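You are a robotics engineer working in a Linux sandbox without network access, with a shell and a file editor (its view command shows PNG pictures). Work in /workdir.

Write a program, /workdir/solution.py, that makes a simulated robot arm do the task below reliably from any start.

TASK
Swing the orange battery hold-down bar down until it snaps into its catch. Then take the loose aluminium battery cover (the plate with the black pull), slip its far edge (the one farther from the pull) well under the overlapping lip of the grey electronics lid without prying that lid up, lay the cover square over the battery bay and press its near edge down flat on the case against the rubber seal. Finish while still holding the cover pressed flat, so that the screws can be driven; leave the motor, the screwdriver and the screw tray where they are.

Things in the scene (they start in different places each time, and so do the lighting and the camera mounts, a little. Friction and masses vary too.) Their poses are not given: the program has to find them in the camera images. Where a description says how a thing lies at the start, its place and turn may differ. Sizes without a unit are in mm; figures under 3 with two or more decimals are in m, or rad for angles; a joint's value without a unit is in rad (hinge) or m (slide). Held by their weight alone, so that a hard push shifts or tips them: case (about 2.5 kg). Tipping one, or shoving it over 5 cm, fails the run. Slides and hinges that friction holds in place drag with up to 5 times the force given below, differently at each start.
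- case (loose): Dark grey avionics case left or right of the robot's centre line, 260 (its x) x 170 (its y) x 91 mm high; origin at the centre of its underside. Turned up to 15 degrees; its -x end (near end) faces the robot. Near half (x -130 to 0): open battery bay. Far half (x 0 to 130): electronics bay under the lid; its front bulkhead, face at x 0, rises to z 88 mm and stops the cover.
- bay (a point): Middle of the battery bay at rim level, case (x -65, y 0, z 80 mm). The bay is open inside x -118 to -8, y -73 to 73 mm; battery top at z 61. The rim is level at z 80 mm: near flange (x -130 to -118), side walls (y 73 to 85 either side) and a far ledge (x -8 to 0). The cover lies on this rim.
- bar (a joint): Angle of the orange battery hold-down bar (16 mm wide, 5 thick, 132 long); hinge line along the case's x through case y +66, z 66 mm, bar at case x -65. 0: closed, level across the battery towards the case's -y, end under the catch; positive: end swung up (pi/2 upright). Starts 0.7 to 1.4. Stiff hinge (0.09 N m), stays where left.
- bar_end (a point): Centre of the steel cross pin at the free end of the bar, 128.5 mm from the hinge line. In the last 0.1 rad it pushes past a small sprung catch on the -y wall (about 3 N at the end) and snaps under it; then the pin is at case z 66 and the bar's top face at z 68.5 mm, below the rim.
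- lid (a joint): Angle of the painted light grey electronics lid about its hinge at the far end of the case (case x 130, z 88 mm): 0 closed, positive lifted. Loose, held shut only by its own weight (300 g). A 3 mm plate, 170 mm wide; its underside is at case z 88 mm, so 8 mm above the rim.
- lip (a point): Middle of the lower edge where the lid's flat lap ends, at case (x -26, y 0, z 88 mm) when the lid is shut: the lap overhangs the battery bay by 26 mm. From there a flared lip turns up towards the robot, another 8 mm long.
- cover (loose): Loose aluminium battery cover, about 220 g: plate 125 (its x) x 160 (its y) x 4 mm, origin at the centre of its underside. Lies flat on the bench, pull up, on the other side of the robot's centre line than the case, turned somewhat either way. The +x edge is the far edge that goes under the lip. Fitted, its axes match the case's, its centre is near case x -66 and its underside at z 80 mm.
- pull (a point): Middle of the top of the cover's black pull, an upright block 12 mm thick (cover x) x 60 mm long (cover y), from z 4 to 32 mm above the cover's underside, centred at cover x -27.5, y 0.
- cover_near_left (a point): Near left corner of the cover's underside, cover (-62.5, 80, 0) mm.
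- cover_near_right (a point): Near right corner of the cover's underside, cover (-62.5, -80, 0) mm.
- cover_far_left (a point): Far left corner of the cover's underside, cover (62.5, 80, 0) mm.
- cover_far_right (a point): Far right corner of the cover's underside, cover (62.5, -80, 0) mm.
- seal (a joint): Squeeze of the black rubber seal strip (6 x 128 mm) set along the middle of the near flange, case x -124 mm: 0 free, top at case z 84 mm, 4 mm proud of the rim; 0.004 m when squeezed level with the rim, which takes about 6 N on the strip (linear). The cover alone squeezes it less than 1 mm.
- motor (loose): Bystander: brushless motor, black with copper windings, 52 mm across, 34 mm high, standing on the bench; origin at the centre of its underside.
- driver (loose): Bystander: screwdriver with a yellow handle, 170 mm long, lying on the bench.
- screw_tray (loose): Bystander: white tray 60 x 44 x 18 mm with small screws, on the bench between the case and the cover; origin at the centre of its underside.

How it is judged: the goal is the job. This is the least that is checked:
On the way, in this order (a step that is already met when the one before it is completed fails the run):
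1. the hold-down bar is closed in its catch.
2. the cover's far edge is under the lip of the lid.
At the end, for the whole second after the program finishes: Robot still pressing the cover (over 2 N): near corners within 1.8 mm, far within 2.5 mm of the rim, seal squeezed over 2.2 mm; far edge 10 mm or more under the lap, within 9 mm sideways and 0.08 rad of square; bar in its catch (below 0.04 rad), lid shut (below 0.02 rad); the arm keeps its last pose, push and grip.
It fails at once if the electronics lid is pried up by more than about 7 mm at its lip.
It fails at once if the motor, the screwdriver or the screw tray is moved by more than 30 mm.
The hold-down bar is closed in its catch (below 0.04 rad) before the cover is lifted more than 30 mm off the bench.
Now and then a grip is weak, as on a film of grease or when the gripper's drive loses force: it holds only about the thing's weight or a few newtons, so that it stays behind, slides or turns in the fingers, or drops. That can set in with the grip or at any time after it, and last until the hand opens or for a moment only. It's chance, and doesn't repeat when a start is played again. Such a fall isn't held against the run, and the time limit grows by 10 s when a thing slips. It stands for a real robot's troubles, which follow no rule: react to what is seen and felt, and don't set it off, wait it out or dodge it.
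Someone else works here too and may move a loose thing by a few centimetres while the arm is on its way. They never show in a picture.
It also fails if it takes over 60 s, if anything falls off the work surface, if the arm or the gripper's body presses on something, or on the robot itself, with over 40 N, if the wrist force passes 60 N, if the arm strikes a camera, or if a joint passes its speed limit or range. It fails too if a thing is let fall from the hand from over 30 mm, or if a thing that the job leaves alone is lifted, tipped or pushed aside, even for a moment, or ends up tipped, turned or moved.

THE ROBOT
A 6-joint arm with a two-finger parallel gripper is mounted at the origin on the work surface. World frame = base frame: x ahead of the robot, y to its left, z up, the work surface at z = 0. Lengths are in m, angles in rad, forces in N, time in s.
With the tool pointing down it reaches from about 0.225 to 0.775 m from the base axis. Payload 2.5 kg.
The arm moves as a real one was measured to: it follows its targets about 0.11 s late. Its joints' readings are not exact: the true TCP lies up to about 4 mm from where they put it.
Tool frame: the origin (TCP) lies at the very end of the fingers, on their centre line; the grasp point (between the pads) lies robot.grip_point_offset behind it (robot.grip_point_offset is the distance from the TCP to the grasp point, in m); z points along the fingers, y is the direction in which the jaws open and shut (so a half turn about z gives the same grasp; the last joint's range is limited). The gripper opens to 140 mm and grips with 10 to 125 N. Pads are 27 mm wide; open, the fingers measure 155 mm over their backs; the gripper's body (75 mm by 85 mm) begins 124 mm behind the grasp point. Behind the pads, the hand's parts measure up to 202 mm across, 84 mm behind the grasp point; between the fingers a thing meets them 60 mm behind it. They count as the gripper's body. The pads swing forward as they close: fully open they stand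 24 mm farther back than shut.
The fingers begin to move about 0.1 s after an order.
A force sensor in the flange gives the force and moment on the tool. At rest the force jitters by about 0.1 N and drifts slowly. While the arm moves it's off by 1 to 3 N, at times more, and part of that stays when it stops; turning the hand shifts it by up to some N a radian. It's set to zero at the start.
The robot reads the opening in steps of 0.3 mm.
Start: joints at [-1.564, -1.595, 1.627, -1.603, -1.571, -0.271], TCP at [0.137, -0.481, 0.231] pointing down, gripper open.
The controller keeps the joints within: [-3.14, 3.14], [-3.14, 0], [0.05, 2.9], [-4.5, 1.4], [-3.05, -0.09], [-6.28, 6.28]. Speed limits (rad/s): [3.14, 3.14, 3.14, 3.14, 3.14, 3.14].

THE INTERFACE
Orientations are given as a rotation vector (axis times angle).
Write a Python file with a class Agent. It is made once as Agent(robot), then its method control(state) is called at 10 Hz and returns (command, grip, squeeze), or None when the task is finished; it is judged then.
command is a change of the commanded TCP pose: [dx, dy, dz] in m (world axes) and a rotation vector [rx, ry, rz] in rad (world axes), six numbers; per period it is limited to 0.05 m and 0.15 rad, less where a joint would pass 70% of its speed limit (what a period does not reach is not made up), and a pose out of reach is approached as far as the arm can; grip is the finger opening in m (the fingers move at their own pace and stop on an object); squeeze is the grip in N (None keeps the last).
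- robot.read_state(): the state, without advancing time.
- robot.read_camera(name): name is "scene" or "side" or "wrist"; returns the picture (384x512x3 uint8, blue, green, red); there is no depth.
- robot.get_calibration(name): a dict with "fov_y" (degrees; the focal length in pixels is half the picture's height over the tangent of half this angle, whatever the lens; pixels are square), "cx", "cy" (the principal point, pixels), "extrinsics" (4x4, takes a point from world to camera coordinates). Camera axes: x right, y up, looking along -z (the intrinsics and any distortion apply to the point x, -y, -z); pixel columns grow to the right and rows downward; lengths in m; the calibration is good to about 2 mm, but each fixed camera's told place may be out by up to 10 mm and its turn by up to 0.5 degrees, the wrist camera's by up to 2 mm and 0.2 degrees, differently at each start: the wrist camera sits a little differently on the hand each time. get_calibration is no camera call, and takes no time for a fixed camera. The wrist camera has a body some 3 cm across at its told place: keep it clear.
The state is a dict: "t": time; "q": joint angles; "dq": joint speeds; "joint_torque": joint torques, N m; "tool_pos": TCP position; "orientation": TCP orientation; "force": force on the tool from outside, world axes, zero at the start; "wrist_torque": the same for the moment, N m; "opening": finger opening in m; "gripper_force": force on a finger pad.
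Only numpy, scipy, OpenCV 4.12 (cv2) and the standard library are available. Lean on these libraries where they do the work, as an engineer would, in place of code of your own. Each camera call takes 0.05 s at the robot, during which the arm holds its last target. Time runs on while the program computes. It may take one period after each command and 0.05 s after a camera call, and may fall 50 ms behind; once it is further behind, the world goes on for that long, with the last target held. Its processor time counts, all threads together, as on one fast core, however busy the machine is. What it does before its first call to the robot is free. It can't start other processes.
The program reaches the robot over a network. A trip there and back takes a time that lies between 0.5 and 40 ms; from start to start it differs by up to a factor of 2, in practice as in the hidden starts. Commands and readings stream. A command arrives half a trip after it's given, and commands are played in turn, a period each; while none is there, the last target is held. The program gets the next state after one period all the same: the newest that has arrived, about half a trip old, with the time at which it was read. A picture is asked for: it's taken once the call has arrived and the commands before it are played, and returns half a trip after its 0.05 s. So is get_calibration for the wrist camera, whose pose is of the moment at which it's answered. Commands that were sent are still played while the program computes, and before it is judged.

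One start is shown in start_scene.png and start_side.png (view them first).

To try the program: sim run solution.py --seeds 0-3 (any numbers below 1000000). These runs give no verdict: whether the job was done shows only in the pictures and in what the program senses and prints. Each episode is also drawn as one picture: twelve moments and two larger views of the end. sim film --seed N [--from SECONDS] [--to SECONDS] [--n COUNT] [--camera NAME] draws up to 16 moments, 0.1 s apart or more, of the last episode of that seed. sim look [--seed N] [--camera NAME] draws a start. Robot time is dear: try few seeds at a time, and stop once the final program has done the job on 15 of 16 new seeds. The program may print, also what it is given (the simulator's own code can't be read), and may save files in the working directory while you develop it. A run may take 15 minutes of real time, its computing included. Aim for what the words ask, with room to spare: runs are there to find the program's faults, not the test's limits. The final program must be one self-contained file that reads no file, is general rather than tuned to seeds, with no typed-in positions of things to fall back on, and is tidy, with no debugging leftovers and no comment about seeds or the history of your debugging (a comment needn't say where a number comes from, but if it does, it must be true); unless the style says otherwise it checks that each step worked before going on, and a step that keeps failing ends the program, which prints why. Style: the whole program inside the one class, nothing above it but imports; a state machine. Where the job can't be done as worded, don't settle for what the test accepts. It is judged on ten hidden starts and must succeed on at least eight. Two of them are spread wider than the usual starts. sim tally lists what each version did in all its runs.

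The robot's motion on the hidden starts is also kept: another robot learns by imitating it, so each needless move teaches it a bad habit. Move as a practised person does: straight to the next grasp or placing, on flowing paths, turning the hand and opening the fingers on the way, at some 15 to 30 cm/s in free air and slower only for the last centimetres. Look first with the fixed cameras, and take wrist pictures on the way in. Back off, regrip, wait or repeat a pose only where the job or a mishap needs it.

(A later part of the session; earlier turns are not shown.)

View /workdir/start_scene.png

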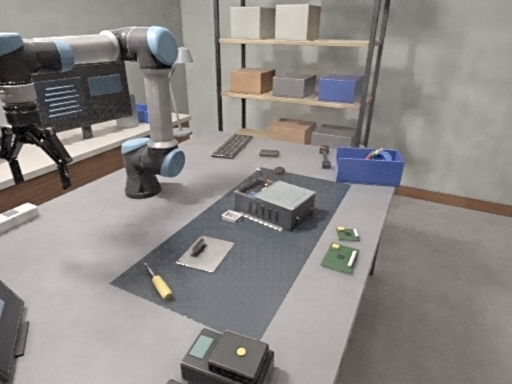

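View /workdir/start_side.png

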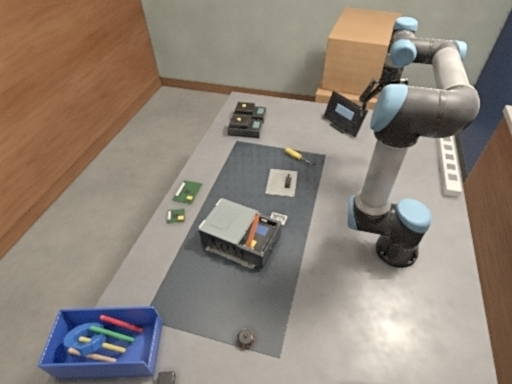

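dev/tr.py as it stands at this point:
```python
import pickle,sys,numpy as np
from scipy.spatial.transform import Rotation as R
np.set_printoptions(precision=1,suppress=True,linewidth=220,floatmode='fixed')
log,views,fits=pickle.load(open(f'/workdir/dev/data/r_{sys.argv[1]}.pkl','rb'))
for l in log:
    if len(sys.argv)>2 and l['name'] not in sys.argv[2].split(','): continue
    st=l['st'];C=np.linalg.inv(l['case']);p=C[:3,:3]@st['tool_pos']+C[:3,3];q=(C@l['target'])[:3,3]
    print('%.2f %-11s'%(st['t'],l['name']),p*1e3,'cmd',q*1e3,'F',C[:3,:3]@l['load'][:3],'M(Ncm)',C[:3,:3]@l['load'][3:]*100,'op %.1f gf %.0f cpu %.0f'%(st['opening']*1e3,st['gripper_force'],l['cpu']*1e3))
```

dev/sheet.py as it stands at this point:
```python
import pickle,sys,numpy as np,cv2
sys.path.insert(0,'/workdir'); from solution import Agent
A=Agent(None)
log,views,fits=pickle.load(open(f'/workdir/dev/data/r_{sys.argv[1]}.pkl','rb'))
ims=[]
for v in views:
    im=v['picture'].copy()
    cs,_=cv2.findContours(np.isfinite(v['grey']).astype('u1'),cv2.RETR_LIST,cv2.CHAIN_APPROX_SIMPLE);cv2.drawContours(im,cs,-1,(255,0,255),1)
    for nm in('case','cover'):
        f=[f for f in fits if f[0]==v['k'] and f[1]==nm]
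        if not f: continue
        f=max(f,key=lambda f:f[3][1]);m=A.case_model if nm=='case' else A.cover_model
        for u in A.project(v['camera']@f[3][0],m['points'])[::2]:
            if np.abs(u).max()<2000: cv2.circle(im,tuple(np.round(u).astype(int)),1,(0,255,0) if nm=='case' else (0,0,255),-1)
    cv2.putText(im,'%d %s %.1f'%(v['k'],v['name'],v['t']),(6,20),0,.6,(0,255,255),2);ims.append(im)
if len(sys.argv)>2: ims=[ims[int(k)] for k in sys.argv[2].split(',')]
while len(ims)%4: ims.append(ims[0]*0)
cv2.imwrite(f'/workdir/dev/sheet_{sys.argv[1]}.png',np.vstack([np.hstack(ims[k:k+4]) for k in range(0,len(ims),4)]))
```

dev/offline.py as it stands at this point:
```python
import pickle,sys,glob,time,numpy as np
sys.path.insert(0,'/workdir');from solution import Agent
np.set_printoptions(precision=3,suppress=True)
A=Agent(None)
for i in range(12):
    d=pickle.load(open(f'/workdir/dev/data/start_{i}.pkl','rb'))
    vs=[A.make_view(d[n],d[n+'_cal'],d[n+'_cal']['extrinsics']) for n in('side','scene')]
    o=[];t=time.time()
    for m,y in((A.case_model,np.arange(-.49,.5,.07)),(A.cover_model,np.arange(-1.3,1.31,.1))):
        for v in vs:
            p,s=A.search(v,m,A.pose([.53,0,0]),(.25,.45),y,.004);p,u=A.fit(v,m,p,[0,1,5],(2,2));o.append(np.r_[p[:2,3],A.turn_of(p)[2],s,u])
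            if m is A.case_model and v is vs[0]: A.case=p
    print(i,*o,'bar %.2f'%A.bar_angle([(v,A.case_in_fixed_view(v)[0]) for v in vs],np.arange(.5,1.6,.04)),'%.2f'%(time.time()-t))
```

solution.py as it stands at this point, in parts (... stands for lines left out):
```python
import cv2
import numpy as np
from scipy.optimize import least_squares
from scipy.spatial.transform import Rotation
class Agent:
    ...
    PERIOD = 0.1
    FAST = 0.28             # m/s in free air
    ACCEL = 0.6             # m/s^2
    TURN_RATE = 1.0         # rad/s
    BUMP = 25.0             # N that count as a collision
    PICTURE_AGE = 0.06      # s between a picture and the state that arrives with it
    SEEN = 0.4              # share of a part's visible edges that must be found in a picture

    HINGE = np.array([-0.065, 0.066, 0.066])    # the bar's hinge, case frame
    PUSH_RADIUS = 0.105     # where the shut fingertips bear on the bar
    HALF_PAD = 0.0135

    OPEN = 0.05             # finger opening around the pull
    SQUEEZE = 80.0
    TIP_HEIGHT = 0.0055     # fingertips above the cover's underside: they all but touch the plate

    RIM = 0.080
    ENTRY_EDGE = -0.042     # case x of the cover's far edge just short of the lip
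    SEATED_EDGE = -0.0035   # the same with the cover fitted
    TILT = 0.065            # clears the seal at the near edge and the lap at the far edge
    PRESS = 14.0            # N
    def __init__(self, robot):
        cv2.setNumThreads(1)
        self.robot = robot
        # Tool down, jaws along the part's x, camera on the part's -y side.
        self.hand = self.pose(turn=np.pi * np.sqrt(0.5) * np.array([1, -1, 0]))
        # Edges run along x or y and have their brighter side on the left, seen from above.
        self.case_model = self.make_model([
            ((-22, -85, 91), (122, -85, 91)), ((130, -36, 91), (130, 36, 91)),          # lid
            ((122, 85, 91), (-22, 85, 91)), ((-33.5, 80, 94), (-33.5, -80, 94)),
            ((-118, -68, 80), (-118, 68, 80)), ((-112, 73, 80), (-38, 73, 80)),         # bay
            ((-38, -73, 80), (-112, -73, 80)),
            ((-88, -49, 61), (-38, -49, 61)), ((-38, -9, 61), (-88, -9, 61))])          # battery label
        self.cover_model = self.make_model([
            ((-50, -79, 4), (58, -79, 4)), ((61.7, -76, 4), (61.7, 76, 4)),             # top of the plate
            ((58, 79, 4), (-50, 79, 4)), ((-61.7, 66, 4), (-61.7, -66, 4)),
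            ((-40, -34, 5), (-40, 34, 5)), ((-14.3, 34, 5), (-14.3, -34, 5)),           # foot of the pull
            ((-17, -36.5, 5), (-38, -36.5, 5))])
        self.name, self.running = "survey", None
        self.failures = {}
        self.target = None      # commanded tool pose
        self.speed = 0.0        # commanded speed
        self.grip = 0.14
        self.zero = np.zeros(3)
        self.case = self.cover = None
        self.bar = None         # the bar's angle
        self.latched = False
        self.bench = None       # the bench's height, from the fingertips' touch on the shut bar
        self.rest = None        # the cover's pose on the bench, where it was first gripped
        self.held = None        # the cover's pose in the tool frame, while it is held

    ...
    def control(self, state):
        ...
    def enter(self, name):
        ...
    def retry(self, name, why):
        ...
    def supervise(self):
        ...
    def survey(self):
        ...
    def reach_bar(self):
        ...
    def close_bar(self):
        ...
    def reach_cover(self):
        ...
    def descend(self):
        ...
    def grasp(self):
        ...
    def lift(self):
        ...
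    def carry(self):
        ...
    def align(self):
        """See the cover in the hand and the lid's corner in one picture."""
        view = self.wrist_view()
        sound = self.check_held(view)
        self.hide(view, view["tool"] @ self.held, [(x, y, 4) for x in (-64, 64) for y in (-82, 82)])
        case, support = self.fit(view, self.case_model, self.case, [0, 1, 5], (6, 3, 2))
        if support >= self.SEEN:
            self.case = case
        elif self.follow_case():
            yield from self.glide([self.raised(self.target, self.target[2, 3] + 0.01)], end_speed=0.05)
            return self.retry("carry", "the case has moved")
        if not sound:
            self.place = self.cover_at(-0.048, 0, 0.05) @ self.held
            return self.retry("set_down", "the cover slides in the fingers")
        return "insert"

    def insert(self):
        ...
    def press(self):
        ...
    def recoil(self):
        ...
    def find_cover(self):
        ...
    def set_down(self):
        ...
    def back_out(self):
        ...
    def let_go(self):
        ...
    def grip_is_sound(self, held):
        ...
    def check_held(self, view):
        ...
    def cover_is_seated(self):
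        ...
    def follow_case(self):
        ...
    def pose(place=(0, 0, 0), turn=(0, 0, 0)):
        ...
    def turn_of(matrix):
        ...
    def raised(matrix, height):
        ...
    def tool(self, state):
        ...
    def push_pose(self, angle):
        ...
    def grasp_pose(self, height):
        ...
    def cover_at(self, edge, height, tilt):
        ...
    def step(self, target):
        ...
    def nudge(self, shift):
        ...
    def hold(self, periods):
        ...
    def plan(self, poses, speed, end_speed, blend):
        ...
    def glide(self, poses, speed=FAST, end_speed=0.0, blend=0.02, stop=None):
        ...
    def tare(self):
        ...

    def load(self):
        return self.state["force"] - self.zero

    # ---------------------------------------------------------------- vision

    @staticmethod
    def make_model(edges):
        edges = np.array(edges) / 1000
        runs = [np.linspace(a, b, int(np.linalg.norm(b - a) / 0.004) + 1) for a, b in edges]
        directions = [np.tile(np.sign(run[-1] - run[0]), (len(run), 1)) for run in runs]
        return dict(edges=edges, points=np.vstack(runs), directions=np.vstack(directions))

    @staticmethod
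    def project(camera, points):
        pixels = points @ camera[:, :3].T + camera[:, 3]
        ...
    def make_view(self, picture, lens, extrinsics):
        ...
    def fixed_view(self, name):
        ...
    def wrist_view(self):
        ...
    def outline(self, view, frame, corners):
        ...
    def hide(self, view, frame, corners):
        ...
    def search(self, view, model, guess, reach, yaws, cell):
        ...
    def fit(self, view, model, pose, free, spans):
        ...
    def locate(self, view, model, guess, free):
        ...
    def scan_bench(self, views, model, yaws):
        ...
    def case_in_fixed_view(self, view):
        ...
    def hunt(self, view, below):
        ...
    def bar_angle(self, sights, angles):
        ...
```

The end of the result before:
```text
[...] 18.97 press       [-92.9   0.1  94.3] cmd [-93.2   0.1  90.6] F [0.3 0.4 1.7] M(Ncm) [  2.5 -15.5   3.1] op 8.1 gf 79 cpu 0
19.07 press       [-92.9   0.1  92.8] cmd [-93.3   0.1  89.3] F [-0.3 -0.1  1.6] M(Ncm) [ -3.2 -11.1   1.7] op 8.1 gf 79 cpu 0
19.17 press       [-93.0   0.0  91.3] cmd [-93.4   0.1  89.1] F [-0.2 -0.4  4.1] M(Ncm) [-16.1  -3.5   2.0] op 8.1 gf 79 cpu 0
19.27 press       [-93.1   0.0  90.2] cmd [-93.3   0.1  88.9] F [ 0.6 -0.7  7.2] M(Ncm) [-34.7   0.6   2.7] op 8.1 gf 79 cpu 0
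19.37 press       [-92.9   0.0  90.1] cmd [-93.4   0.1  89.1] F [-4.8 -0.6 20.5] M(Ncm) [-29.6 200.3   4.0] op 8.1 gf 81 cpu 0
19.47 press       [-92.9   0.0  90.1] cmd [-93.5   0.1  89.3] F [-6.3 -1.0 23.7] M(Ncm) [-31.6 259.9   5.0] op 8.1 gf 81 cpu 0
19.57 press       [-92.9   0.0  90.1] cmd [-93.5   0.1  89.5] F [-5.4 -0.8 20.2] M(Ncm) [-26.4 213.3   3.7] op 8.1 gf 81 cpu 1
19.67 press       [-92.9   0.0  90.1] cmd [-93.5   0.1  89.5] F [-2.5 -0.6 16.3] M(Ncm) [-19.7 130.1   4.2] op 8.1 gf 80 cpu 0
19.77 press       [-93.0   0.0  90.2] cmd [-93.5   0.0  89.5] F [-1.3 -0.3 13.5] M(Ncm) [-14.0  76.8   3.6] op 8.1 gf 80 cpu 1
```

```bash
cd /workdir; cat dev/out_6.txt | cut -c1-150; python3 dev/tr.py 6 close_bar,grasp | cut -c1-150; python3 dev/sheet.py 6
```

View /workdir/dev/sheet_6.png

```text
seed 6: ran (16.46 s, 0.12 s of it while the program computed)
  peaks (forces smoothed over 0.04 s; joint_speed as a share of its limit): {'wrist_N': 19.82, 'joint_speed': 0.3}
  printed:
       0.00 v0 fit case [592.8 196.3   0. ] [ 0.     0.    -0.052] sup 0.63 
       0.00 v0 fit cover [ 596.5 -201.8    0. ] [0.    0.    0.085] sup 0.94 
       0.00 v0 fit case [592.8 196.3   0. ] [ 0.     0.    -0.053] sup 0.64 
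       0.00 v1 fit case [585.3 204.4   0. ] [ 0.     0.    -0.089] sup 0.68 
       bar 0.66
    0.00 -> reach_bar
       3.70 v2 fit case [589.8 193.4  -0.6] [ 0.    0.   -0.06] sup 0.62 
       bar 0.72
       4.38 v3 fit case [590.2 194.   -0.6] [ 0.     0.    -0.061] sup 0.44 
    4.38 -> close_bar
    6.27 -> reach_cover
       8.45 v5 fit cover [ 593.3 -204.3    1.8] [0.    0.    0.094] sup 1.00 
    8.45 -> descend
       8.93 v6 fit cover [ 593.4 -205.1    1. ] [0.    0.    0.094] sup 1.00 
    8.93 -> grasp
       10.02 v7 fit cover [ 592.2 -205.7   -1.4] [0.    0.    0.096] sup 1.00 
    10.02 -> lift
       10.50 v8 fit cover [ 591.8 -205.6   18.5] [0.007 0.002 0.096] sup 1.00 ('held', array([-0.1, -0.1,  0.5]), array([ 0.006, -0.   , -0.   ]))
    10.50 -> carry
       12.68 v9 fit cover [471.3 196.3 112.7] [ 0.016  0.065 -0.057] sup 1.00 ('held', array([-0.1,  0. ,  0.8]), array([0.014, 0.   , 0.003]))
       12.68 v9 fit case [589.7 193.8  -0.6] [ 0.     0.    -0.061] sup 0.83 
    12.68 -> insert
    13.97 -> press
       15.07 v10 fit cover [523.8 197.7  79.4] [ 0.    -0.001 -0.061] sup 1.00 ('held', array([-0.1, -0.2,  0.4]), array([ 0.   , -0.   , -0.001]))
    Done: the bar is latched and the cover is held flat under the lip.
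    15.07 -> None
seed 6 drawn, picture: /workdir/pics/film_24_6.png
1 run
4.38 close_bar   [-65.4  10.7 156.3] cmd [-65.1   4.9 139.9] F [0.0 0.0 0.0] M(Ncm) [-3.8 -0.7  0.2] op 0.0 gf 0 cpu 18
4.57 close_bar   [-65.4  10.3 146.0] cmd [-65.0  -3.2 130.7] F [ 0.1 -0.1  1.5] M(Ncm) [8.3 1.6 0.9] op 0.0 gf 0 cpu 0
4.67 close_bar   [-65.0   6.5 141.6] cmd [-65.0 -10.4 120.3] F [-0.2 -0.6  2.2] M(Ncm) [4.9 0.8 0.0] op 0.0 gf 0 cpu 0
4.77 close_bar   [-64.9  -0.4 133.6] cmd [-65.0 -16.2 109.0] F [-0.6  1.8  4.9] M(Ncm) [83.9 17.3  4.7] op 0.0 gf 2 cpu 0
4.87 close_bar   [-64.7  -7.6 124.1] cmd [-65.0 -20.7  97.2] F [-1.4 -0.4  6.1] M(Ncm) [-14.1  60.9  -1.7] op 0.0 gf 2 cpu 0
4.97 close_bar   [-64.7 -14.1 113.2] cmd [-65.0 -23.7  85.0] F [-1.9 -2.2  6.7] M(Ncm) [-57.0  68.3  -1.4] op 0.0 gf 2 cpu 1
5.07 close_bar   [-64.7 -19.2 101.6] cmd [-65.0 -25.0  75.9] F [-1.8 -2.7  6.4] M(Ncm) [-77.3  63.8  -1.5] op 0.0 gf 2 cpu 0
5.17 close_bar   [-64.8 -22.8  89.7] cmd [-65.0 -25.4  71.6] F [-1.1 -3.8  5.0] M(Ncm) [-113.7   48.7   -2.4] op 0.0 gf 2 cpu 0
5.27 close_bar   [-64.9 -24.8  79.7] cmd [-65.0 -25.4  70.9] F [-1.4 -4.1  4.0] M(Ncm) [-117.8   32.4   -2.1] op 0.0 gf 2 cpu 0
5.37 close_bar   [-64.8 -25.6  73.9] cmd [-65.0 -25.4  70.2] F [-1.8 -3.6  7.1] M(Ncm) [-114.6   60.8   -1.5] op 0.0 gf 3 cpu 1
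5.47 close_bar   [-64.8 -25.8  71.7] cmd [-65.0 -25.4  69.5] F [-0.8 -3.2  5.8] M(Ncm) [-114.2   38.0   -1.6] op 0.0 gf 2 cpu 0
5.57 close_bar   [-64.8 -25.8  70.8] cmd [-65.0 -25.4  68.8] F [-1.1 -4.1  5.1] M(Ncm) [-115.2   35.2   -0.7] op 0.0 gf 2 cpu 0
5.67 close_bar   [-64.8 -25.8  70.0] cmd [-65.0 -25.4  68.1] F [-0.4 -3.3  4.5] M(Ncm) [-98.6  24.3  -1.4] op 0.0 gf 2 cpu 0
5.77 close_bar   [-64.8 -25.7  69.3] cmd [-65.0 -25.4  67.4] F [-0.7 -2.7  4.1] M(Ncm) [-83.2  15.6  -1.8] op 0.0 gf 1 cpu 0
5.87 close_bar   [-64.8 -25.7  68.6] cmd [-65.0 -25.4  66.7] F [ 0.0 -2.4  2.9] M(Ncm) [-73.0   6.1  -0.2] op 0.0 gf 1 cpu 0
5.97 close_bar   [-64.8 -25.6  67.8] cmd [-65.0 -25.4  66.0] F [ 0.1 -1.9  2.5] M(Ncm) [-62.2   1.8  -0.9] op -0.0 gf 1 cpu 0
6.07 close_bar   [-64.8 -25.6  67.2] cmd [-65.0 -25.4  65.3] F [-1.0 -2.4  4.7] M(Ncm) [-79.2  28.1  -1.8] op 0.0 gf 2 cpu 0
6.17 close_bar   [-64.8 -25.7  66.6] cmd [-65.0 -25.4  64.6] F [-0.7 -2.6  5.0] M(Ncm) [-85.2  32.9  -1.1] op 0.0 gf 2 cpu 1
8.93 grasp       [   0.3 -401.3   59.0] cmd [   0.1 -402.0   37.7] F [0.0 0.0 0.0] M(Ncm) [-1.2  2.5  0.5] op 49.8 gf 0 cpu 36
9.12 grasp       [  -0.1 -401.6   46.1] cmd [   0.2 -402.2   29.5] F [0.8 0.1 1.1] M(Ncm) [-0.1 -0.5  0.4] op 49.8 gf 0 cpu 1
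9.22 grasp       [   0.2 -401.9   40.3] cmd [   0.2 -402.4   21.2] F [ 0.9 -1.5  1.0] M(Ncm) [-3.8  0.0  2.6] op 49.8 gf 0 cpu 0
9.32 grasp       [   0.2 -402.2   32.3] cmd [   0.2 -402.4   12.9] F [ 1.1 -0.8  1.4] M(Ncm) [-2.6  1.2  1.5] op 49.8 gf 0 cpu 0
9.42 grasp       [   0.2 -402.3   24.1] cmd [   0.2 -402.4    5.7] F [ 1.6 -0.6  0.4] M(Ncm) [-2.1  0.9  1.0] op 49.8 gf 0 cpu 0
9.52 grasp       [   0.2 -402.4   15.8] cmd [   0.2 -402.4    3.1] F [ 0.3 -0.8  1.0] M(Ncm) [-1.1  2.7  2.8] op 49.8 gf 0 cpu 0
9.62 grasp       [   0.1 -402.3    8.4] cmd [   0.2 -402.4    3.1] F [ 0.7 -0.3  1.0] M(Ncm) [-0.6  3.0  1.5] op 49.8 gf 0 cpu 0
9.72 grasp       [   0.1 -402.3    4.3] cmd [   0.2 -402.4    3.1] F [ 0.5 -0.2 -0.1] M(Ncm) [-0.7  0.8  0.6] op 49.8 gf 0 cpu 0
9.82 grasp       [   0.1 -402.3    3.2] cmd [   0.2 -402.4    3.1] F [ 0.3 -0.1  0.5] M(Ncm) [-2.1  0.6  0.8] op 35.9 gf 0 cpu 1
9.92 grasp       [   0.3 -402.4    3.2] cmd [   0.2 -402.4    3.1] F [-10.8   0.6  22.1] M(Ncm) [ -2.7 335.6  -0.7] op 11.2 gf 16 cpu 0
```

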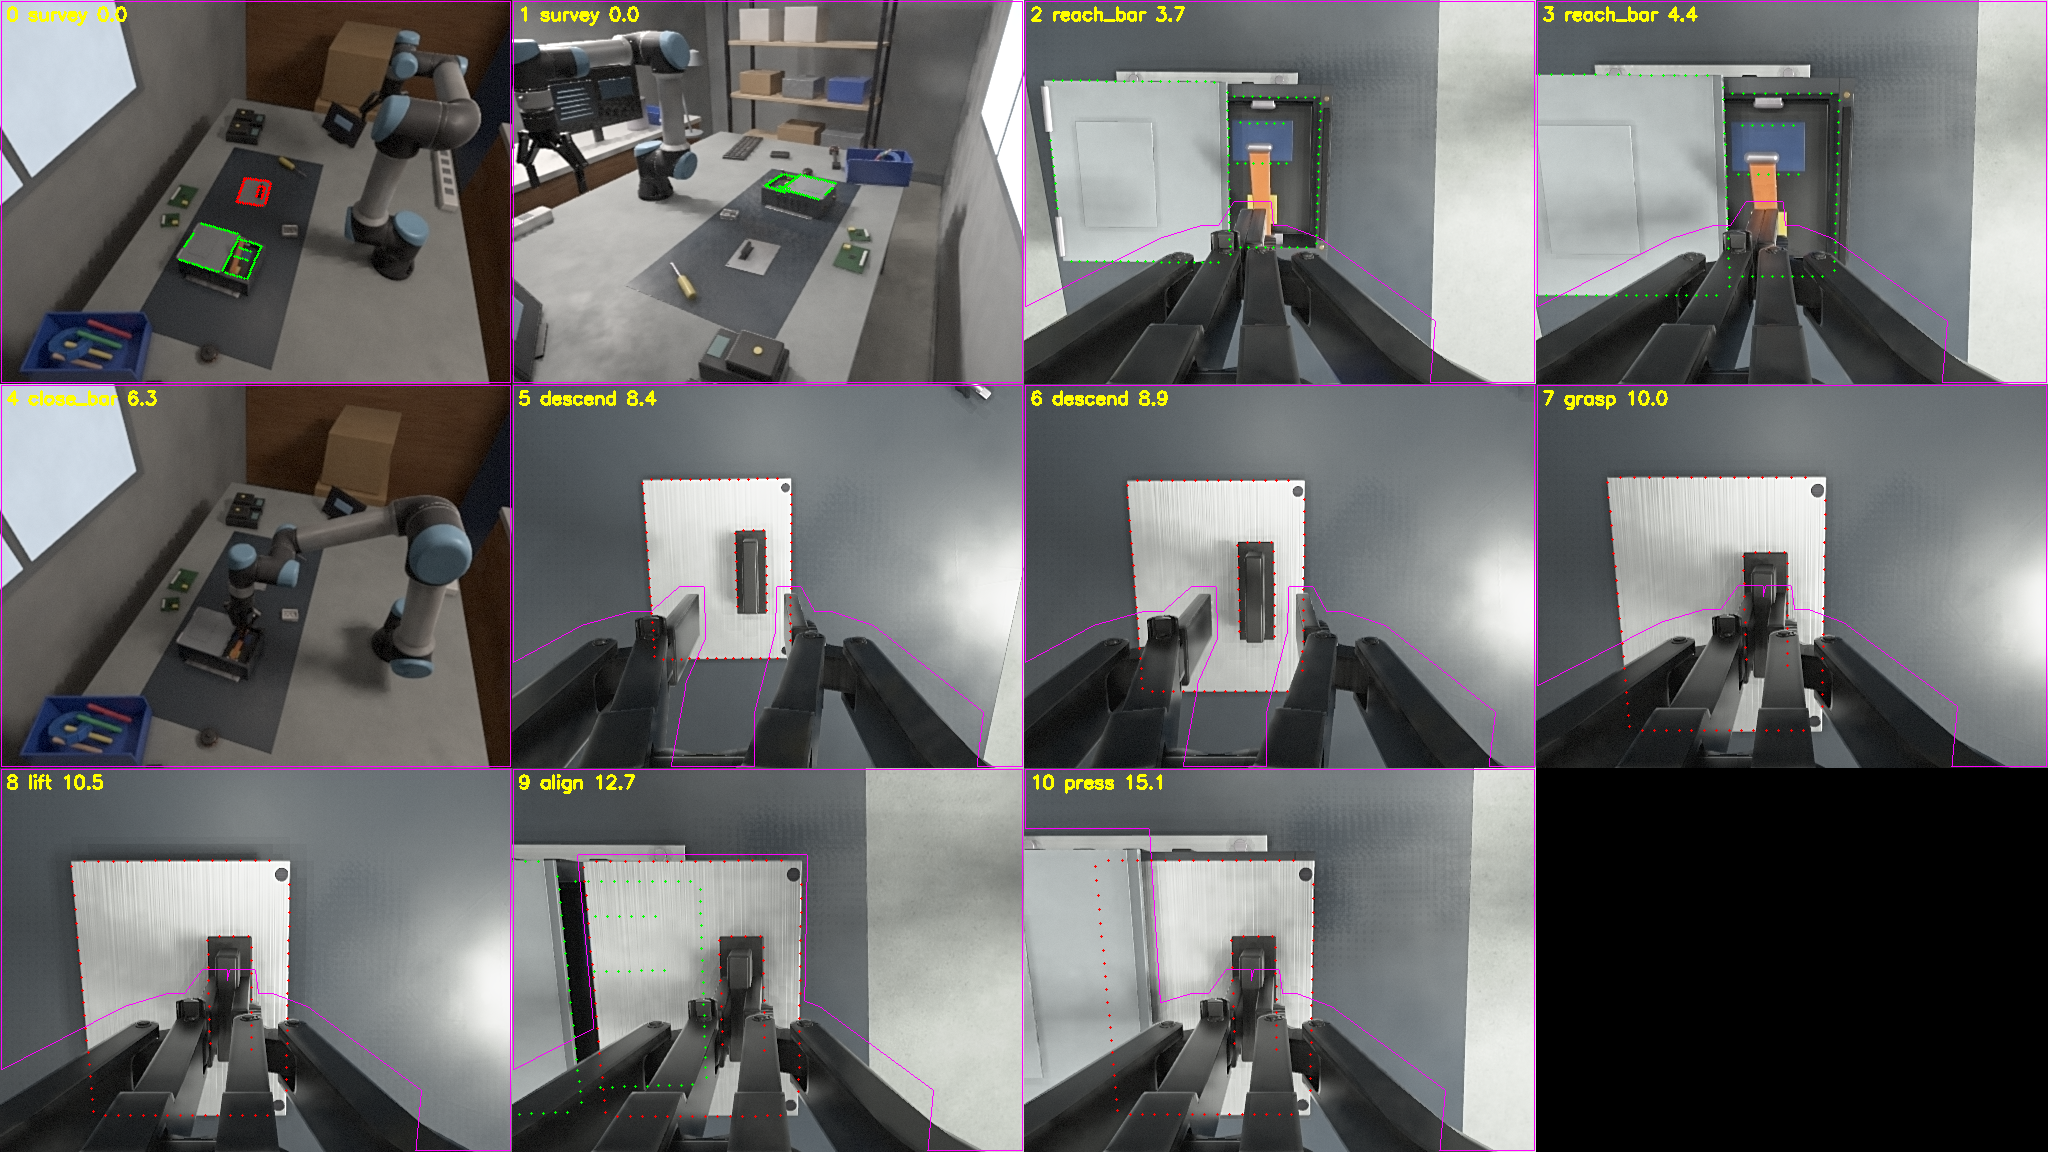

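```bash
cd /workdir; cat > dev/heights.py <<'E'
import pickle,sys,numpy as np
for s in sys.argv[1:]:
    log,views,fits=pickle.load(open(f'/workdir/dev/data/r_{s}.pkl','rb'))
    i=[i for i,l in enumerate(log) if l['name']=='close_bar'][-1]+1
    g=[i for i,l in enumerate(log) if l['name']=='grasp'][-1]+1
    z=lambda k:log[k]['st']['tool_pos'][2]*1e3
    H=np.linalg.inv(log[g]['held'])
    print(s,'casefit %.1f  bar-68.5: %.1f (F %.0f) next %.1f  grasp %.1f Fz %.0f tip-vision %.1f press-80-grasp %.1f'%(log[i]['case'][2,3]*1e3,z(i)-68.5,log[i]['load'][2],z(i+1)-68.5,z(g),log[g]['load'][2],H[2,3]*1e3,z(-1)-80-z(g)), 'cover far fits',[round(float(f[3][0][2,3])*1e3,1) for f in fits if views[f[0]]['name'] in('descend','grasp')])
E
python3 dev/heights.py 3 4 5 6 7 8 9
cat > dev/edges.py <<'E'
import pickle,cv2,numpy as np,sys
sys.path.insert(0,'.');from solution import Agent
A=Agent(None)
def probe(v,T,a,b,r=3):
    d=(b-a)/np.linalg.norm(b-a);n=np.cross([0,0,1],d);s=np.arange(-r,r+.01,.1)/1e3
    X=(np.linspace(a,b,40)[:,None]+s[:,None]*n)
    g=cv2.remap(v['grey'],np.float32(A.project(v['camera']@T,X)),None,cv2.INTER_LINEAR,borderMode=cv2.BORDER_REPLICATE);g=g[np.isfinite(g).all(1)]
    if len(g)<5: return '    -    '
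    g=np.median(g,0);d=g[10:]-g[:-10];return '%5.1f(%2.0f)'%(s[5+d.argmax()]*1e3*n.sum(),min(99,d.max()))
print('    ',*['%9s'%k for k in 'lid-y far lid+y lip in-x in+y in-y lab-y lab+y'.split()])
for s in sys.argv[1:]:
    log,views,fits=pickle.load(open(f'dev/data/r_{s}.pkl','rb'))
    for f in fits:
        if f[1]=='case' and 'tool' in views[f[0]]: print(s,'%2d'%f[0],*[probe(views[f[0]],f[3][0],*g) for g in A.case_model['edges']],'%.2f'%f[3][1])
E
python3 dev/edges.py 3 4 5 6 7 8 9
```

```text
3 casefit -2.2  bar-68.5: -3.0 (F 19) next -3.2  grasp 6.0 Fz 9 tip-vision 11.3 press-80-grasp 0.5 cover far fits [-3.4, -4.6, -5.2]
4 casefit -4.0  bar-68.5: -3.2 (F 13) next -3.5  grasp 4.8 Fz 9 tip-vision 12.4 press-80-grasp 0.0 cover far fits [-6.9, -5.8, -7.6]
5 casefit -2.9  bar-68.5: -3.0 (F 16) next -3.2  grasp 4.9 Fz 7 tip-vision 11.5 press-80-grasp 0.7 cover far fits [-6.3, -5.7, -6.6]
6 casefit -0.6  bar-68.5: -3.0 (F 13) next -3.2  grasp 2.8 Fz 5 tip-vision 4.2 press-80-grasp 0.3 cover far fits [1.8, 1.0, -1.4]
7 casefit -3.2  bar-68.5: -2.8 (F 17) next -3.0  grasp 2.8 Fz 14 tip-vision 5.5 press-80-grasp 0.4 cover far fits [-0.0, -0.6, -2.7]
8 casefit -2.2  bar-68.5: -2.7 (F 10) next -3.0  grasp 7.3 Fz 4 tip-vision 10.1 press-80-grasp 0.7 cover far fits [-1.2, -1.9, -3.6, -0.5, -1.6, -3.0]
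9 casefit -3.1  bar-68.5: -2.9 (F 10) next -3.2  grasp 3.0 Fz 7 tip-vision 5.5 press-80-grasp -0.1 cover far fits [-0.4, -1.1, -2.6]
         lid-y       far     lid+y       lip      in-x      in+y      in-y     lab-y     lab+y
3  2   0.5(16)   0.1(39)  -0.0(25)  -0.1(60)   2.1(21)     -       0.1(31)  -1.4(19)  -1.5(19) 0.74
3  3  -0.5(54)     -       0.3(35)   0.0(69)   2.4(24)     -       1.0(36)  -0.1(24)  -0.1(24) 0.67
3  9   0.2(16)     -         -       0.0(57)     -         -         -         -         -     0.83
4  2  -1.5(72)   0.1(22)   0.1(46)  -0.2(57)  -0.0( 9)   0.5(17)  -0.4(38)   0.6(21)   0.1(18) 0.82
4  3  -0.7(68)     -       0.1(45)   0.1(68)  -0.2(13)     -      -0.1(41)   1.1(22)   1.1(22) 0.58
4  9   0.1(30)     -         -       0.0(83)     -         -         -         -         -     0.67
5  2  -2.5(34)  -0.0(33)   0.1(31)   0.0(41)  -0.0(23)   0.2(35)   0.2(18)  -0.2(17)  -0.1(19) 0.81
5  3  -0.9(40)     -      -0.0(35)   0.1(43)   0.1(28)     -       0.2(30)  -0.2(19)  -0.3(21) 0.78
5  9   0.0( 8)     -         -       0.1(55)     -         -         -         -         -     0.67
6  2   0.5(34)  -0.0(60)  -0.5(39)  -0.1(79)  -0.0(13)     -      -0.0(22)  -2.0(10)  -2.5(12) 0.62
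6  3   0.7(10)     -         -      -0.1(77)   0.2(14)     -      -0.2(25)  -2.5(10)  -2.5(12) 0.44
6  9     -         -         -       0.0(95)     -         -         -         -         -     0.83
7  2   0.2(22)  -0.0(42)   0.2(24)  -0.2(65)   1.4(25)     -       0.2(26)  -1.5(21)  -1.1( 5) 0.66
7  3  -2.5(28)     -      -0.5(12)   0.0(84)   2.1(30)     -       1.5(24)  -1.3(25)  -1.8(27) 0.64
7  9     -         -         -       0.0(62)     -         -         -         -         -     0.67
8  2  -0.1(38)   0.1(48)     -      -0.1(54)  -0.2( 9)     -       0.1(50)  -2.1(13)  -1.5(17) 0.60
8  3  -2.5(10)     -      -0.1(48)   0.1(65)  -0.1(12)     -      -0.0(44)  -1.7(17)  -1.3(28) 0.55
8 14   0.1(23)     -         -       0.0(57)     -         -         -         -         -     0.67
9  2   0.4(20)  -0.2( 8)   0.4(43)   0.2(41)   0.1(20)     -       2.1(16)  -1.0(15)  -0.7(24) 0.82
9  3   0.0(34)     -         -       0.1(47)  -0.0(26)     -       0.7(28)  -1.1(18)  -1.1(17) 0.62
9  9     -         -         -       0.1(55)     -         -         -         -         -     0.67
```

```bash
cd /workdir; cat > dev/perturb.py <<'E'
import pickle,cv2,numpy as np,sys
sys.path.insert(0,'.');from solution import Agent
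np.set_printoptions(precision=2,suppress=True,linewidth=200)
A=Agent(None);rng=np.random.default_rng(0)
E=A.case_model['edges']*1000
E[0,0,0]=E[2,1,0]=-30
models={'label':A.make_model(E),'plain':A.make_model(E[:7])}
for s in sys.argv[1:]:
    log,views,fits=pickle.load(open(f'dev/data/r_{s}.pkl','rb'))
    F=[f for f in fits if f[1]=='case' and 'tool' in views[f[0]]];T=F[0][3][0]
    for nm,m in models.items():
        err=[];sup=[]
        for k in range(8):
            g=A.raised(T,0)@A.pose([*rng.uniform(-.04,.04,2),0],[0,0,rng.uniform(-.15,.15)])
            p,u=A.locate(views[F[0][0]],m,g,[0,1,2,5]);err.append((np.linalg.inv(T)@p)[:3,3]*1e3);sup.append(u)
        o=[]
        for f in F[1:]:
            r=A.fit(views[f[0]],m,p,[0,1,5],(6,3,2))
            bad=[A.fit(views[f[0]],m,T@A.pose(np.array([np.cos(a),np.sin(a),0])*rng.uniform(.012,.035)),[0,1,5],(6,3,2))[1] for a in rng.uniform(0,7,30)]
            o.append('good %.2f dy %.1f bad %s'%(r[1],(np.linalg.inv(T)@r[0])[1,3]*1e3,np.sort(bad)[-3:]))
        print(s,nm,'maxerr',np.abs(err).max(0),'sup %.2f'%min(sup),'|',' | '.join(o))
E
python3 dev/perturb.py 3 4 5 6 7 8 9
```

```text
3 label maxerr [0.   0.01 0.01] sup 0.74 | good 0.67 dy -0.6 bad [0.17 0.17 0.2 ] | good 1.00 dy 0.9 bad [0.03 0.2  0.48]
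3 plain maxerr [0.03 0.13 0.08] sup 0.74 | good 0.68 dy -0.0 bad [0.33 0.37 0.51] | good 1.00 dy 0.9 bad [0. 0. 0.]
4 label maxerr [0.01 0.02 0.03] sup 0.80 | good 0.57 dy 0.1 bad [0.24 0.36 0.57] | good 0.75 dy 0.2 bad [0.33 0.5  0.68]
4 plain maxerr [0.1  0.3  0.29] sup 0.73 | good 0.97 dy -0.1 bad [0.22 0.23 0.3 ] | good 0.75 dy 0.2 bad [0.43 0.62 0.83]
5 label maxerr [0.   0.   0.01] sup 0.80 | good 0.76 dy 0.2 bad [0.23 0.23 0.45] | good 0.86 dy 1.9 bad [0. 0. 0.]
5 plain maxerr [0.01 0.08 0.  ] sup 0.74 | good 0.68 dy 0.2 bad [0.19 0.22 0.33] | good 0.86 dy 1.9 bad [0.   0.   0.65]
6 label maxerr [0.01 0.03 0.04] sup 0.59 | good 0.42 dy 0.6 bad [0.28 0.29 0.38] | good 1.00 dy 0.3 bad [0.5  0.5  0.86]
6 plain maxerr [2.14 8.24 5.16] sup 0.34 | good 0.40 dy -6.3 bad [0.31 0.38 0.42] | good 0.86 dy -9.2 bad [0.   0.03 0.55]
7 label maxerr [0.09 0.01 0.16] sup 0.66 | good 0.65 dy 0.1 bad [0.24 0.25 0.35] | good 1.00 dy 1.4 bad [0.   0.33 0.62]
7 plain maxerr [0.06 0.13 0.11] sup 0.73 | good 0.65 dy 0.2 bad [0.19 0.35 0.5 ] | good 0.83 dy 1.4 bad [0.29 0.3  0.68]
8 label maxerr [ 3.47 12.27  5.95] sup 0.41 | good 0.53 dy 0.1 bad [0.21 0.25 0.26] | good 0.71 dy 0.3 bad [0.12 0.14 0.58]
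8 plain maxerr [ 0.02 12.3   0.07] sup 0.55 | good 0.22 dy -11.6 bad [0.22 0.22 0.33] | good 0.86 dy -9.9 bad [0.57 0.58 0.83]
9 label maxerr [0.   0.01 0.01] sup 0.81 | good 0.62 dy 0.5 bad [0.28 0.29 0.63] | good 0.86 dy 2.2 bad [0.21 0.21 0.6 ]
9 plain maxerr [0.02 0.15 0.08] sup 0.93 | good 0.95 dy 0.6 bad [0.21 0.26 0.6 ] | good 0.86 dy 2.2 bad [0.6 0.6 0.6]
```

```bash
cd /workdir; python3 - <<'E'
import pickle,cv2,numpy as np,sys
sys.path.insert(0,'.');sys.path.insert(0,'dev');from solution import Agent
A=Agent(None)
def probe(v,T,a,b,r=8):
    a,b=np.array(a)/1e3,np.array(b)/1e3
    d=(b-a)/np.linalg.norm(b-a);n=np.cross([0,0,1],d);s=np.arange(-r,r+.01,.1)/1e3
    X=(np.linspace(a,b,40)[:,None]+s[:,None]*n)
    g=cv2.remap(np.float32(cv2.cvtColor(v['picture'],6)),np.float32(A.project(v['camera']@T,X)),None,cv2.INTER_LINEAR)
    g=np.median(g,0);d=g[10:]-g[:-10];return '%5.1f(%2.0f)'%(s[5+d.argmax()]*1e3*n.sum(),min(99,d.max()))
for s in range(3,10):
    log,views,fits=pickle.load(open(f'dev/data/r_{s}.pkl','rb'))
    T=[f for f in fits if f[1]=='case' and 'tool' in views[f[0]]][-1][3][0]
    print(s,'foot y',*[probe(v,T,(-95,-103,3),(-10,-103,3)) for v in(views[2],views[-1])],'foot x',probe(views[-1],T,(-105,-96,3),(-105,-101,3)),'| final: lid-y',probe(views[-1],T,(-25,-85,91),(30,-85,91),4),'lip',probe(views[-1],T,(-33.5,20,94),(-33.5,-80,94),4))
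E
```

```text
3 foot y  -1.2(55)  -0.9(66) foot x   4.2(80) | final: lid-y  -0.7(34) lip  -0.2(83)
4 foot y  -1.0(95)   0.1(99) foot x   5.9(99) | final: lid-y  -2.3( 6) lip   0.1(73)
5 foot y  -2.4(50)  -1.6(57) foot x   5.9(94) | final: lid-y  -1.0(23) lip   0.7(13)
6 foot y  -0.4(72)   0.4(93) foot x   5.8(99) | final: lid-y   0.8(24) lip  -0.2(50)
7 foot y  -1.6(52)  -1.3(64) foot x   3.9(80) | final: lid-y  -0.8(25) lip   0.1(99)
8 foot y  -0.5(92)   0.1(99) foot x   5.6(99) | final: lid-y   0.6(18) lip   0.0(13)
9 foot y  -2.6(57)  -1.7(70) foot x   5.3(75) | final: lid-y  -1.2(39) lip  -0.4(26)
```

```bash
cd /workdir; python3 - <<'E'
s=open('solution.py').read()
def rep(a,b):
    global s
    assert s.count(a)==1,(a,s.count(a)); s=s.replace(a,b)
i=s.index("        self.case_model = self.make_model([");j=s.index("        self.cover_model =")
s=s[:i]+'''        lid = [((-33.5, 80, 94), (-33.5, -80, 94)), ((-28, -85, 91), (122, -85, 91)),
               ((130, -36, 91), (130, 36, 91)), ((122, 85, 91), (-28, 85, 91))]
        bay = [((-118, -68, 80), (-118, 68, 80)), ((-112, 73, 80), (-38, 73, 80)), ((-38, -73, 80), (-112, -73, 80))]
        label = [((-88, -49, 61), (-38, -49, 61)), ((-38, -9, 61), (-88, -9, 61))]
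        foot = [((-96, -103.3, 3), (96, -103.3, 3))]
        self.case_model = self.make_model(lid + bay, hints=label + foot)
        self.corner_model = self.make_model(lid[:2] + foot)     # what shows of the case beside the held cover
'''+s[j:]
rep('''    def make_model(edges):
        edges = np.array(edges) / 1000
        runs = [np.linspace(a, b, int(np.linalg.norm(b - a) / 0.004) + 1) for a, b in edges]
''','''    def make_model(edges, hints=()):
        """Points along a part's edges for fitting; the `hints` are further edges that only guide the search."""
        runs = [np.linspace(a, b, int(np.linalg.norm(b - a) / 0.004) + 1) for a, b in np.array(edges) / 1000]
''')
rep("dict(edges=edges, points","dict(edges=np.array([*edges, *hints]) / 1000, points")
rep("self.fit(view, self.case_model, self.case, [0, 1, 5], (6, 3, 2))\n        if support >= self.SEEN:","self.fit(view, self.corner_model, self.case, [0, 1, 5], (6, 3, 2))\n        if support >= self.SEEN:")
rep("TIP_HEIGHT = 0.0055 ","TIP_HEIGHT = 0.006  ")
open('solution.py','w').write(s)
E
cat > dev/perturb.py <<'E'
import pickle,cv2,numpy as np,sys
sys.path.insert(0,'.');from solution import Agent
np.set_printoptions(precision=2,suppress=True,linewidth=200)
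A=Agent(None);rng=np.random.default_rng(0)
for s in sys.argv[1:]:
    log,views,fits=pickle.load(open(f'dev/data/r_{s}.pkl','rb'))
    F=[f for f in fits if f[1]=='case' and 'tool' in views[f[0]]];T=F[0][3][0]
    err=[];sup=[]
    for k in range(30):
        g=A.raised(T,0)@A.pose([*rng.uniform(-.04,.04,2),0],[0,0,rng.uniform(-.15,.15)])
        p,u=A.locate(views[F[0][0]],A.case_model,g,[0,1,2,5]);err.append((np.linalg.inv(T)@p)[:3,3]*1e3);sup.append(u)
    o=[]
    for f in F[1:]:
        m=A.corner_model if views[f[0]]['name']=='align' else A.case_model
        r=A.fit(views[f[0]],m,p,[0,1,5],(6,3,2))
        bad=[A.fit(views[f[0]],m,T@A.pose(np.array([np.cos(a),np.sin(a),0])*rng.uniform(.012,.035)),[0,1,5],(6,3,2)) for a in rng.uniform(0,7,40)]
        bad=[b[1] for b in bad if np.linalg.norm((b[0]-T)[:2,3])>.004]
        o.append('good %.2f dy %.1f bad %s'%(r[1],(np.linalg.inv(T)@r[0])[1,3]*1e3,np.sort(bad)[-3:]))
    print(s,'maxerr',np.abs(err).max(0),'sup %.2f'%min(sup),'|',' | '.join(o))
E
python3 dev/perturb.py 3 4 5 6 7 8 9; python3 dev/offline.py
```

```text
3 maxerr [0.03 0.14 0.08] sup 0.74 | good 0.68 dy -0.0 bad [0.23 0.33 0.51] | good 1.00 dy 1.2 bad [0.22 0.28 0.31]
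4 maxerr [0.09 0.31 0.26] sup 0.74 | good 0.97 dy -0.0 bad [0.49 0.8  0.82] | good 0.98 dy 0.3 bad [0.33 0.42 0.42]
5 maxerr [0.01 0.08 0.01] sup 0.75 | good 0.69 dy 0.2 bad [0.54 0.57 0.58] | good 1.00 dy 2.0 bad [0.16 0.38 0.46]
6 maxerr [0.02 0.03 0.04] sup 0.85 | good 0.62 dy 0.5 bad [0.33 0.33 0.49] | good 1.00 dy 0.2 bad [0.   0.05 0.53]
7 maxerr [0.08 0.11 0.16] sup 0.73 | good 0.65 dy 0.2 bad [0.32 0.34 0.45] | good 1.00 dy 1.6 bad [0.17 0.21 0.28]
8 maxerr [0.03 0.06 0.13] sup 0.90 | good 0.65 dy 0.1 bad [0.26 0.31 0.32] | good 0.95 dy 0.5 bad [0.05 0.11 0.76]
9 maxerr [0.02 0.13 0.08] sup 0.92 | good 0.94 dy 0.6 bad [0.44 0.44 0.56] | good 1.00 dy 2.0 bad [0.25 0.3  0.32]
0 [ 0.537  0.217 -0.247  0.686  0.621] [ 0.533  0.238 -0.308  0.643  0.316] [ 0.577 -0.176  0.483  1.003  1.   ] [ 0.577 -0.169  0.482  0.613  0.523] bar 1.34 0.86
1 [ 0.527 -0.268  0.245  0.61   0.653] [ 0.539 -0.274  0.225  0.754  0.526] [ 0.588  0.12  -0.134  1.005  0.927] [ 0.592  0.116 -0.135  0.863  0.908] bar 0.86 0.80
2 [ 0.569  0.195 -0.21   0.572  0.568] [ 0.554  0.198 -0.266  0.858  0.781] [ 0.524 -0.238 -0.303  1.002  0.968] [ 0.51  -0.245 -0.315  0.836  0.798] bar 0.98 0.79
3 [ 0.552 -0.142  0.062  0.617  0.614] [ 0.553 -0.145  0.037  0.852  0.653] [ 0.601  0.122 -0.231  0.994  0.565] [ 0.602  0.117 -0.25   0.603  0.597] bar 0.94 0.80
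4 [ 0.623  0.131 -0.211  0.673  0.474] [ 0.613  0.138 -0.257  0.797  0.411] [ 0.538 -0.193 -0.233  1.004  0.968] [ 0.529 -0.194 -0.27   0.785  0.706] bar 1.02 0.83
5 [ 0.501 -0.239 -0.087  0.55   0.6  ] [ 0.498 -0.25  -0.128  0.802  0.432] [ 0.609  0.15  -0.696  0.973  0.862] [ 0.607  0.136 -0.719  0.76   0.771] bar 0.94 0.85
6 [ 0.593  0.199 -0.064  0.744  0.642] [ 0.586  0.204 -0.09   0.799  0.653] [ 0.597 -0.202  0.083  1.003  0.984] [ 0.593 -0.201  0.093  1.003  0.908] bar 0.62 0.85
7 [ 0.515 -0.192 -0.12   0.573  0.674] [ 0.504 -0.187 -0.164  0.78   0.4  ] [0.494 0.156 0.43  1.005 0.952] [0.488 0.162 0.41  0.886 0.991] bar 0.78 0.80
8 [0.525 0.202 0.152 0.756 0.674] [0.548 0.19  0.112 0.708 0.779] [ 0.559 -0.306 -0.429  0.993  0.734] [ 0.577 -0.303 -0.428  0.851  0.743] bar 0.62 0.81
9 [ 0.609 -0.069  0.153  0.612  0.705] [ 0.604 -0.084  0.12   0.74   0.568] [0.529 0.169 0.506 1.004 0.952] [0.518 0.17  0.467 0.644 0.468] bar 0.62 0.83
10 [ 0.603  0.228 -0.176  0.619  0.547] [ 0.612  0.231 -0.218  0.625  0.463] [ 0.514 -0.285 -0.045  0.989  0.935] [ 0.517 -0.29  -0.037  0.832  0.514] bar 1.22 0.83
11 [ 0.479  0.287 -0.235  0.631  0.611] [ 0.462  0.276 -0.316  0.618  0.526] [ 0.495 -0.176 -0.608  0.965  0.716] [ 0.476 -0.183 -0.613  0.815  0.78 ] bar 1.14 0.85
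```

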